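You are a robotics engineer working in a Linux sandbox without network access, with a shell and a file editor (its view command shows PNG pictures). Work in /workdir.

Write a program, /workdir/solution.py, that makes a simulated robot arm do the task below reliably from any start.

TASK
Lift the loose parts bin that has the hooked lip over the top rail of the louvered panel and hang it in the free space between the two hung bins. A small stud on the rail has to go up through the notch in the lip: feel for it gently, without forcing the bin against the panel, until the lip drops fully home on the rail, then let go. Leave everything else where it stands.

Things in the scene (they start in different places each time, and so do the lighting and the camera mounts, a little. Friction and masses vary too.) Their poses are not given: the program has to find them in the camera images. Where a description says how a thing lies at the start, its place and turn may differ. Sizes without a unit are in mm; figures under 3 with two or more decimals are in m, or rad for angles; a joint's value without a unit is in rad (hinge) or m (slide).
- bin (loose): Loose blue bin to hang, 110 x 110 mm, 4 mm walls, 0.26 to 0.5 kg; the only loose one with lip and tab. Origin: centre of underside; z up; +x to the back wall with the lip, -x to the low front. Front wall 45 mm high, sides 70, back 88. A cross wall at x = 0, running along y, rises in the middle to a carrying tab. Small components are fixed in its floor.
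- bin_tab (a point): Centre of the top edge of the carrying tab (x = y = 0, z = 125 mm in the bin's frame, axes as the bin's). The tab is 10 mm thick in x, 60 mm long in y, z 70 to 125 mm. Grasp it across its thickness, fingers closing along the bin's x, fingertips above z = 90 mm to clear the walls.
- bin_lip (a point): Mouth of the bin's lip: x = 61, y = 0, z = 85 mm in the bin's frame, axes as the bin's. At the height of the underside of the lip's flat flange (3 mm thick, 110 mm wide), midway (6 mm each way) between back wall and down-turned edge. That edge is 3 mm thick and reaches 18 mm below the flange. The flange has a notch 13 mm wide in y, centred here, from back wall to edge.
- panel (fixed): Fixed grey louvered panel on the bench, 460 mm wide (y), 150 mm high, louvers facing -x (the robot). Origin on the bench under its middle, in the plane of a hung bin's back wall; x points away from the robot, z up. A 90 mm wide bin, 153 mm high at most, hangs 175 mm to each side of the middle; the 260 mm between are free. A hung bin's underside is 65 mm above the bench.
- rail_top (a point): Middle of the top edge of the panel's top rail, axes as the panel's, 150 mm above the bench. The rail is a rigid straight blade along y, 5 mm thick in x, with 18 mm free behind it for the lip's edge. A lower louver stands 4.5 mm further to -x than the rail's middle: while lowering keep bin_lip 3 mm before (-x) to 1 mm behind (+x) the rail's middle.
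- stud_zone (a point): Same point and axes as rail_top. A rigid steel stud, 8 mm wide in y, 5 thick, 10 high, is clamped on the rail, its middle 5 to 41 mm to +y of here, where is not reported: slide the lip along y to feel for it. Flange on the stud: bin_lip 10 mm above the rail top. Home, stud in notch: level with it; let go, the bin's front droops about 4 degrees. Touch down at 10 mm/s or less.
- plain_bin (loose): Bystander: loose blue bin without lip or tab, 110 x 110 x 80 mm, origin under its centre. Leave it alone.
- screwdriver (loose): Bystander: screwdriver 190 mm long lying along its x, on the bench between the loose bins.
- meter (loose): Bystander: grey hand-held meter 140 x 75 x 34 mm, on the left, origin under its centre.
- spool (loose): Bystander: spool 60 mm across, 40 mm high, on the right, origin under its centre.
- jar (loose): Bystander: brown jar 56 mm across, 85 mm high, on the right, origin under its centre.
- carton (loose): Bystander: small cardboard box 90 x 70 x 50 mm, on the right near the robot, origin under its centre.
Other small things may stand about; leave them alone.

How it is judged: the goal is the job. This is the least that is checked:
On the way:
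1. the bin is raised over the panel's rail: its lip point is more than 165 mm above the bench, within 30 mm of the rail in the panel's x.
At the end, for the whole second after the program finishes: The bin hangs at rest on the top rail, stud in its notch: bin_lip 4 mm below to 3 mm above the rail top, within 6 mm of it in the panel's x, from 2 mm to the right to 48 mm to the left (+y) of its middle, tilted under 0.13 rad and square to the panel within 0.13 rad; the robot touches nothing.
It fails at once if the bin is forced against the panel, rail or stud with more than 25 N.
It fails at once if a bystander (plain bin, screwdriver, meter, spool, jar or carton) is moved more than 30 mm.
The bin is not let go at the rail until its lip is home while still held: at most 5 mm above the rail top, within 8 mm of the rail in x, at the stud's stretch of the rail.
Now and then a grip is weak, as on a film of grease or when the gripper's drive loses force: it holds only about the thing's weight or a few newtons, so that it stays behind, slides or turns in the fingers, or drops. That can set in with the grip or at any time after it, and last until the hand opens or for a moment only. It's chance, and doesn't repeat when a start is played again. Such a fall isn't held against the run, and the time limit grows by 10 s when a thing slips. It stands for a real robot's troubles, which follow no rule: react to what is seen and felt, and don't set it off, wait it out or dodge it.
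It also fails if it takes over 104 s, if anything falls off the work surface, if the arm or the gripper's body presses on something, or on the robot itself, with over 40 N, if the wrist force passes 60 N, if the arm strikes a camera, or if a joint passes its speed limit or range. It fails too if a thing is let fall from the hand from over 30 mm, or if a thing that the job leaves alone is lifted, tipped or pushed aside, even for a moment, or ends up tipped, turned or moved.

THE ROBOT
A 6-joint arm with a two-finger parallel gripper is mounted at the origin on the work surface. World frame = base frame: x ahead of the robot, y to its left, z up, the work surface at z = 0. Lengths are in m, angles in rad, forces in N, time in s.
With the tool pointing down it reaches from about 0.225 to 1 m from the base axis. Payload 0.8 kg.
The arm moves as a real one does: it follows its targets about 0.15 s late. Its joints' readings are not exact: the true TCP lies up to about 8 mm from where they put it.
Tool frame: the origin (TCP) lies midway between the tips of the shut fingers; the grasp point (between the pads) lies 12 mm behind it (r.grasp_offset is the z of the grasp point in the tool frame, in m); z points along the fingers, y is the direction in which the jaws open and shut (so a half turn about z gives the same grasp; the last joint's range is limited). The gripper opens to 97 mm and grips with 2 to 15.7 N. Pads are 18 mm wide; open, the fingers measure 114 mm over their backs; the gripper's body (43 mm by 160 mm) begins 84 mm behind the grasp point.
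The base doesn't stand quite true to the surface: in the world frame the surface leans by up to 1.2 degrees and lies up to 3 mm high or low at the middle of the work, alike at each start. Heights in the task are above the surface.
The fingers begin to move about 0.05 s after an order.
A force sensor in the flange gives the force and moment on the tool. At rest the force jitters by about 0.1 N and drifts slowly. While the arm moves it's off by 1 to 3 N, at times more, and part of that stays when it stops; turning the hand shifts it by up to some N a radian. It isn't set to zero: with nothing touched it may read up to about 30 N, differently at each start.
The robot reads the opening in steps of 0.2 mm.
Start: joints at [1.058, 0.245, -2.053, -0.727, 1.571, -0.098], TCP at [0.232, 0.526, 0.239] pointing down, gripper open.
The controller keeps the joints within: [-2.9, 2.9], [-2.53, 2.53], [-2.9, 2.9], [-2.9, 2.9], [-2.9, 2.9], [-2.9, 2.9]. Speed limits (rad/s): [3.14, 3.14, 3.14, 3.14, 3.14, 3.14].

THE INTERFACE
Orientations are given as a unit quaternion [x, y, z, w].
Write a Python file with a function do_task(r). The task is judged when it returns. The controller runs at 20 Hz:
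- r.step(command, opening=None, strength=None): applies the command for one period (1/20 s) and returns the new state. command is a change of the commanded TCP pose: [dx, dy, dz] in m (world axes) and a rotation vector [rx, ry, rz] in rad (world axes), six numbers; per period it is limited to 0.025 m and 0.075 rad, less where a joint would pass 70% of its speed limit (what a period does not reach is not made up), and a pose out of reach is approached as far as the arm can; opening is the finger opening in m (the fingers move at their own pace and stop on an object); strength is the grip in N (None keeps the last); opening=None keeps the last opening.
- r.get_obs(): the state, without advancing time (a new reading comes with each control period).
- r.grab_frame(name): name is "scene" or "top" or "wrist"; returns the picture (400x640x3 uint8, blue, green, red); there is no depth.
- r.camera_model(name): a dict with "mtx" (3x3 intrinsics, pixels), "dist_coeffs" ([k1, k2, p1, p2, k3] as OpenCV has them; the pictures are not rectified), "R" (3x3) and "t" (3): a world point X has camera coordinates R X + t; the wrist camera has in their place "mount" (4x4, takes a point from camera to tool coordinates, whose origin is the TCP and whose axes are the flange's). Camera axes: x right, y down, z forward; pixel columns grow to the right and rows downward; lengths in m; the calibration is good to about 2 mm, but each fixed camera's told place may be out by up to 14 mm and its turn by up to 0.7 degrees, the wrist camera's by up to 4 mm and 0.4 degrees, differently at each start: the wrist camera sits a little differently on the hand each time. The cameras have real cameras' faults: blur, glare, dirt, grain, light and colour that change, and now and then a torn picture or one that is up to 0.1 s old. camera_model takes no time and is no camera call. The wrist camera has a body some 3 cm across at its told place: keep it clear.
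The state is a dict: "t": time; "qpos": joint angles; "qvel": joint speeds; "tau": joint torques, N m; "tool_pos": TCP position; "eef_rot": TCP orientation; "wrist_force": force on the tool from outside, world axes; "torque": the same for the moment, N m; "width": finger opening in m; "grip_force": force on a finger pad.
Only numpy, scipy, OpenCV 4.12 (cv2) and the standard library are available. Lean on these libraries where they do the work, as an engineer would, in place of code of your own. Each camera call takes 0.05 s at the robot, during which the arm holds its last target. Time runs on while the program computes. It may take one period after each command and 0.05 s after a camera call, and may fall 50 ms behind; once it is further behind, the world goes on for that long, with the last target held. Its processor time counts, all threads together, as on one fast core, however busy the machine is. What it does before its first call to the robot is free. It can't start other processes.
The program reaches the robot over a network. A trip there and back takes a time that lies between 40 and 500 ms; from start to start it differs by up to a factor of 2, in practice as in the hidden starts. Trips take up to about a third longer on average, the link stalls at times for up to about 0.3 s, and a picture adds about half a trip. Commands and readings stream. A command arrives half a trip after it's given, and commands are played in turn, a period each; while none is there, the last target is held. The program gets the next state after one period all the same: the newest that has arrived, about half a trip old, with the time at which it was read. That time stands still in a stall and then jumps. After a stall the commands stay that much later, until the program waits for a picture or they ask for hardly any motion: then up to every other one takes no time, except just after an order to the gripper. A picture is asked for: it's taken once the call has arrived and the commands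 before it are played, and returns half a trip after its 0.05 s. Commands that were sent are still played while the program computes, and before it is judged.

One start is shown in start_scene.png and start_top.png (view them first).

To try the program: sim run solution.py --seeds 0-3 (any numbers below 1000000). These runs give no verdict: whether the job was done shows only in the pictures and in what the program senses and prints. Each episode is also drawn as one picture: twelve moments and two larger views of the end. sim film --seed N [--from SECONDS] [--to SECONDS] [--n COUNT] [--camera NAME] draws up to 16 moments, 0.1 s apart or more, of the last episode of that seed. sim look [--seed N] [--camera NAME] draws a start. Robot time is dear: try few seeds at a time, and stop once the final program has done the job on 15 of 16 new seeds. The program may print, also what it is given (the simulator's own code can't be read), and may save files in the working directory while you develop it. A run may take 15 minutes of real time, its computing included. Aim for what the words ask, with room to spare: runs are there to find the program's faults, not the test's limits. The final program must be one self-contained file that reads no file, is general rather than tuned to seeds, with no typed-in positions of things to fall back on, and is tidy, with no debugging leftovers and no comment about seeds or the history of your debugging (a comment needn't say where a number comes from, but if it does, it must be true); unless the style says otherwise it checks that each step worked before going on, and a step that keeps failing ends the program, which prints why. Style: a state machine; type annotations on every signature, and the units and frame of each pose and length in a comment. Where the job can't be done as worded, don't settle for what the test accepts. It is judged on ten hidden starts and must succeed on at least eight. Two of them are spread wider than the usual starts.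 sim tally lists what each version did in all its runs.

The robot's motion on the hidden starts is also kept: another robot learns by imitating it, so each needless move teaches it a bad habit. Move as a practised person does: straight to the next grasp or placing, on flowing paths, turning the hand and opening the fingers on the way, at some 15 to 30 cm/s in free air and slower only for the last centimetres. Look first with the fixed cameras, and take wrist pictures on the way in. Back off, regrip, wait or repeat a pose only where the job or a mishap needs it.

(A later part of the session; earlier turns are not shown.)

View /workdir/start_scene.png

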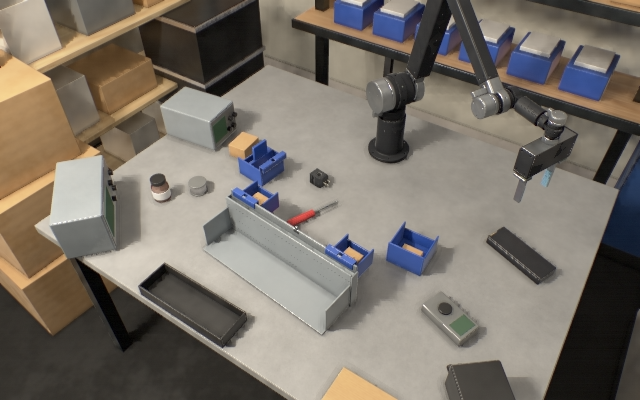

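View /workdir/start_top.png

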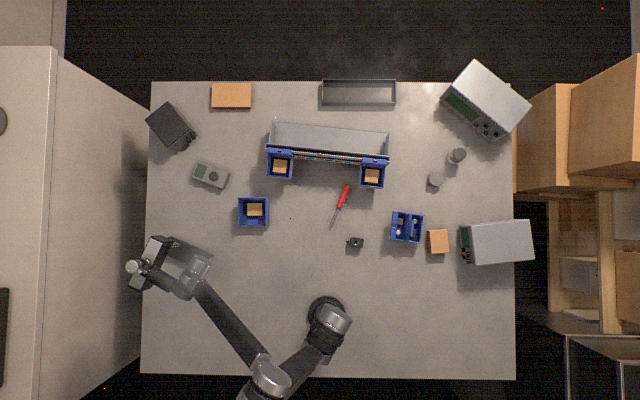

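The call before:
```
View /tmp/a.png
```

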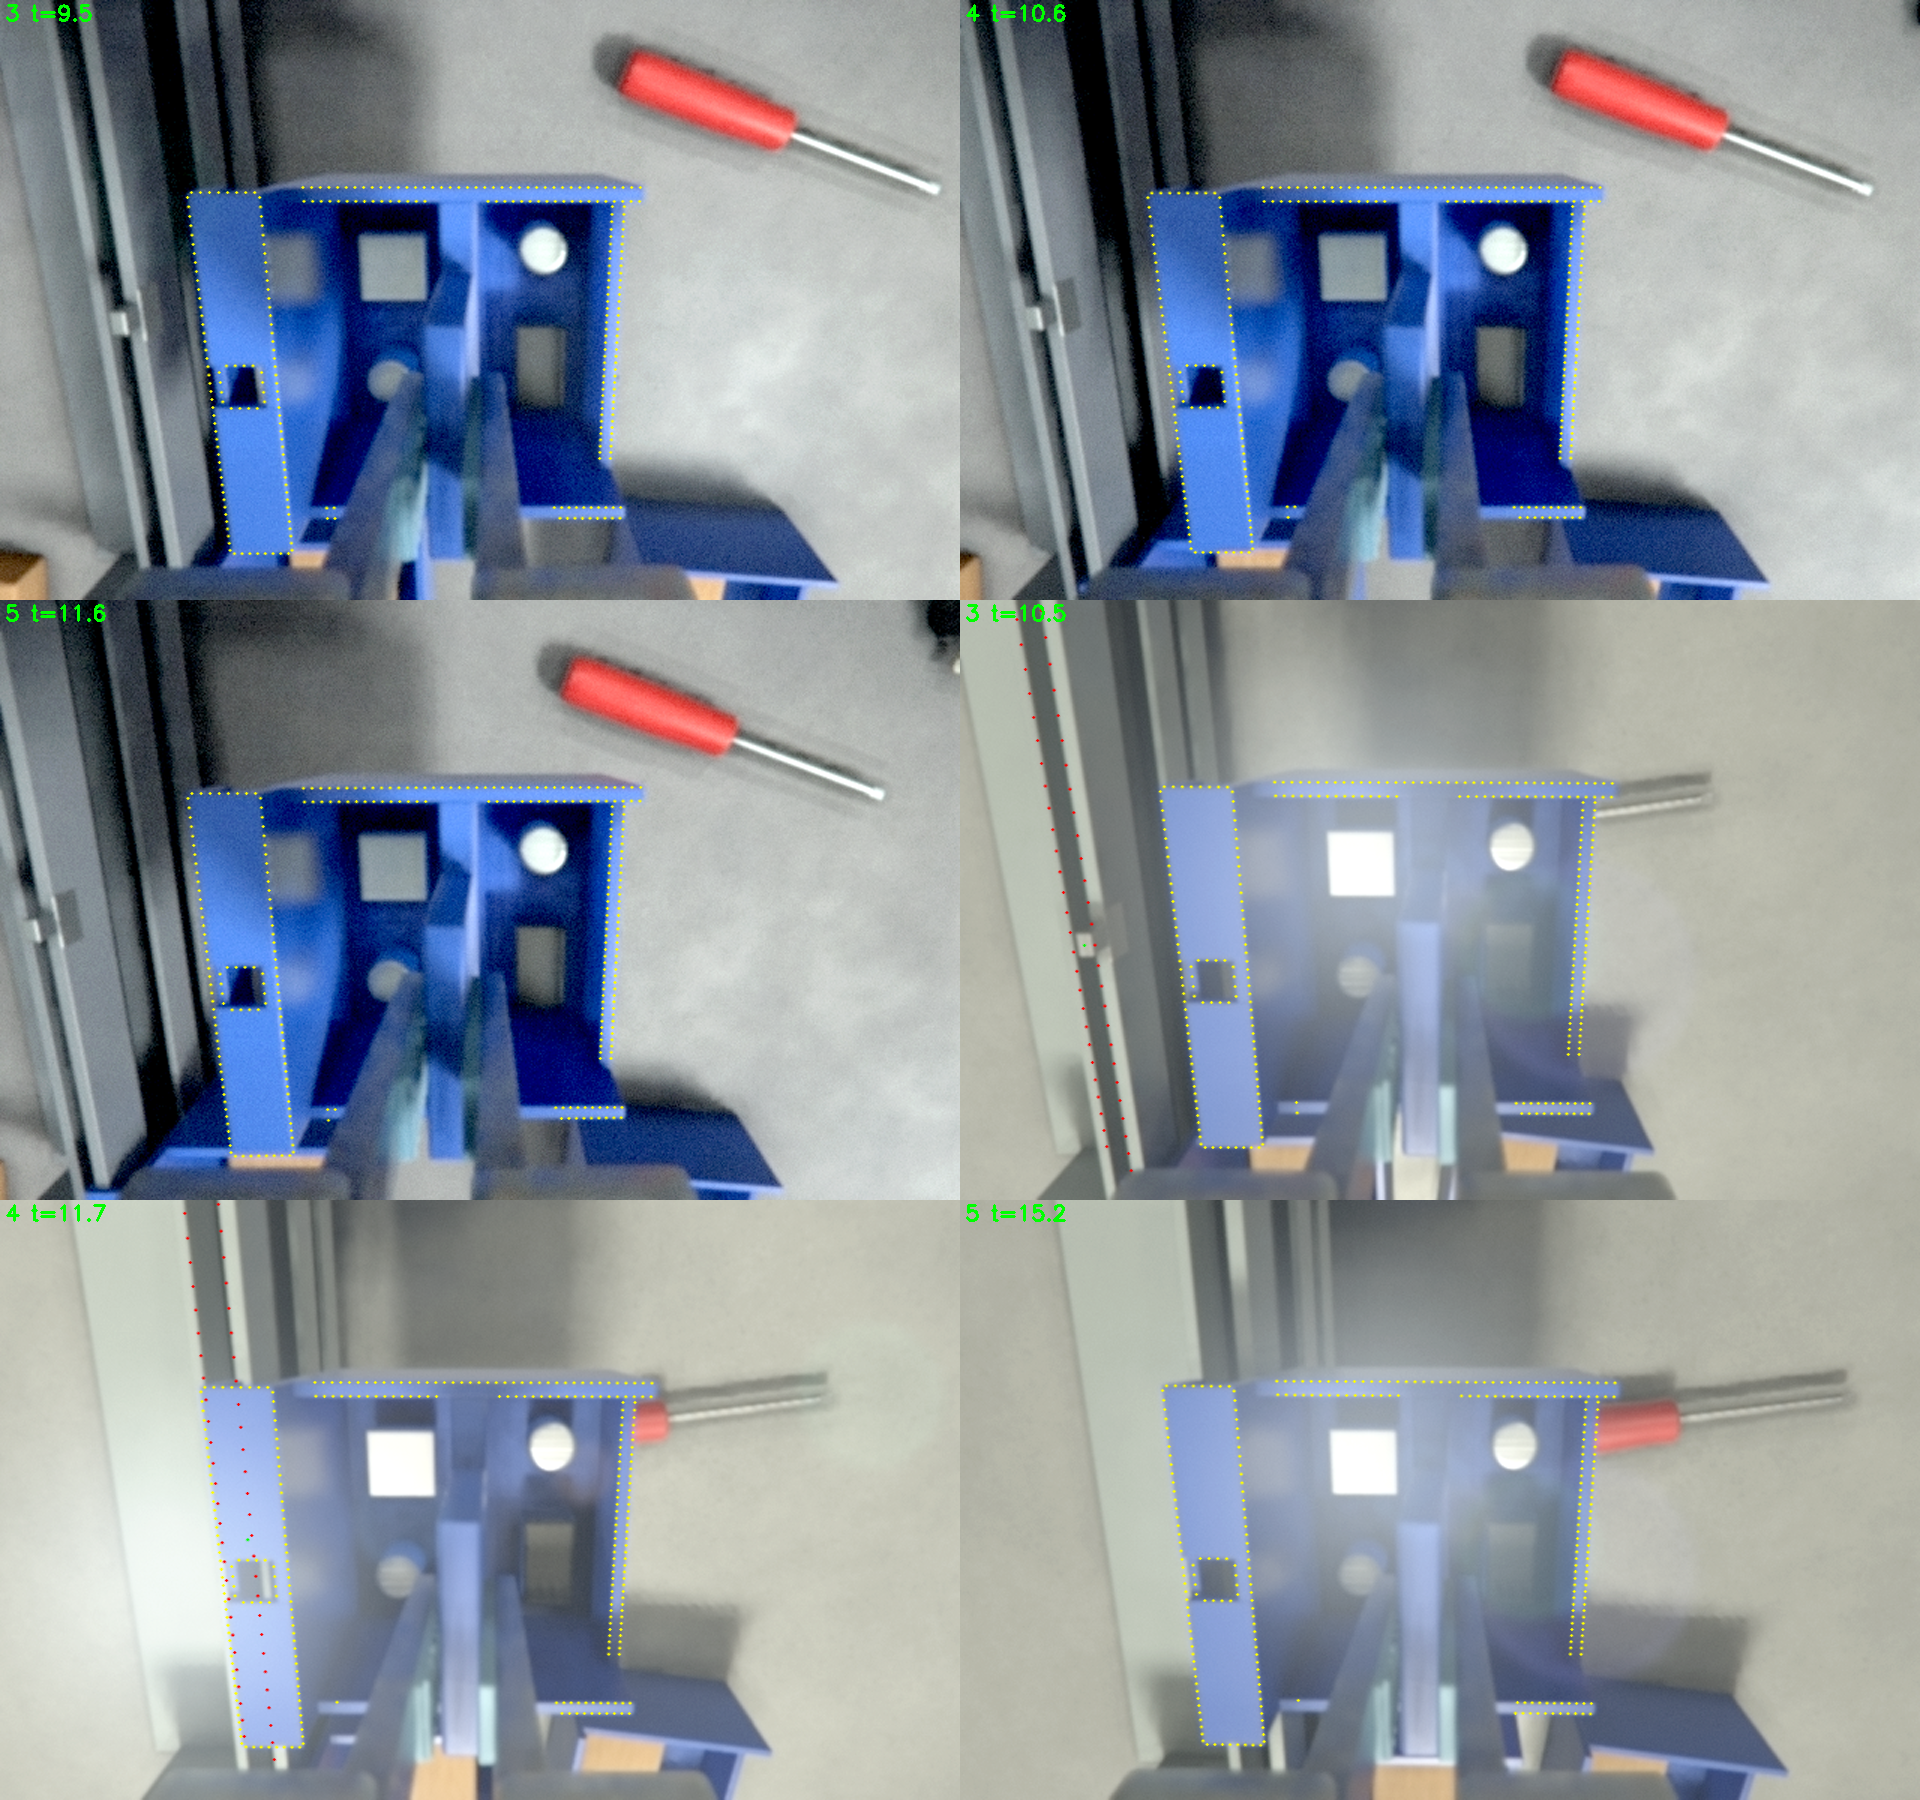

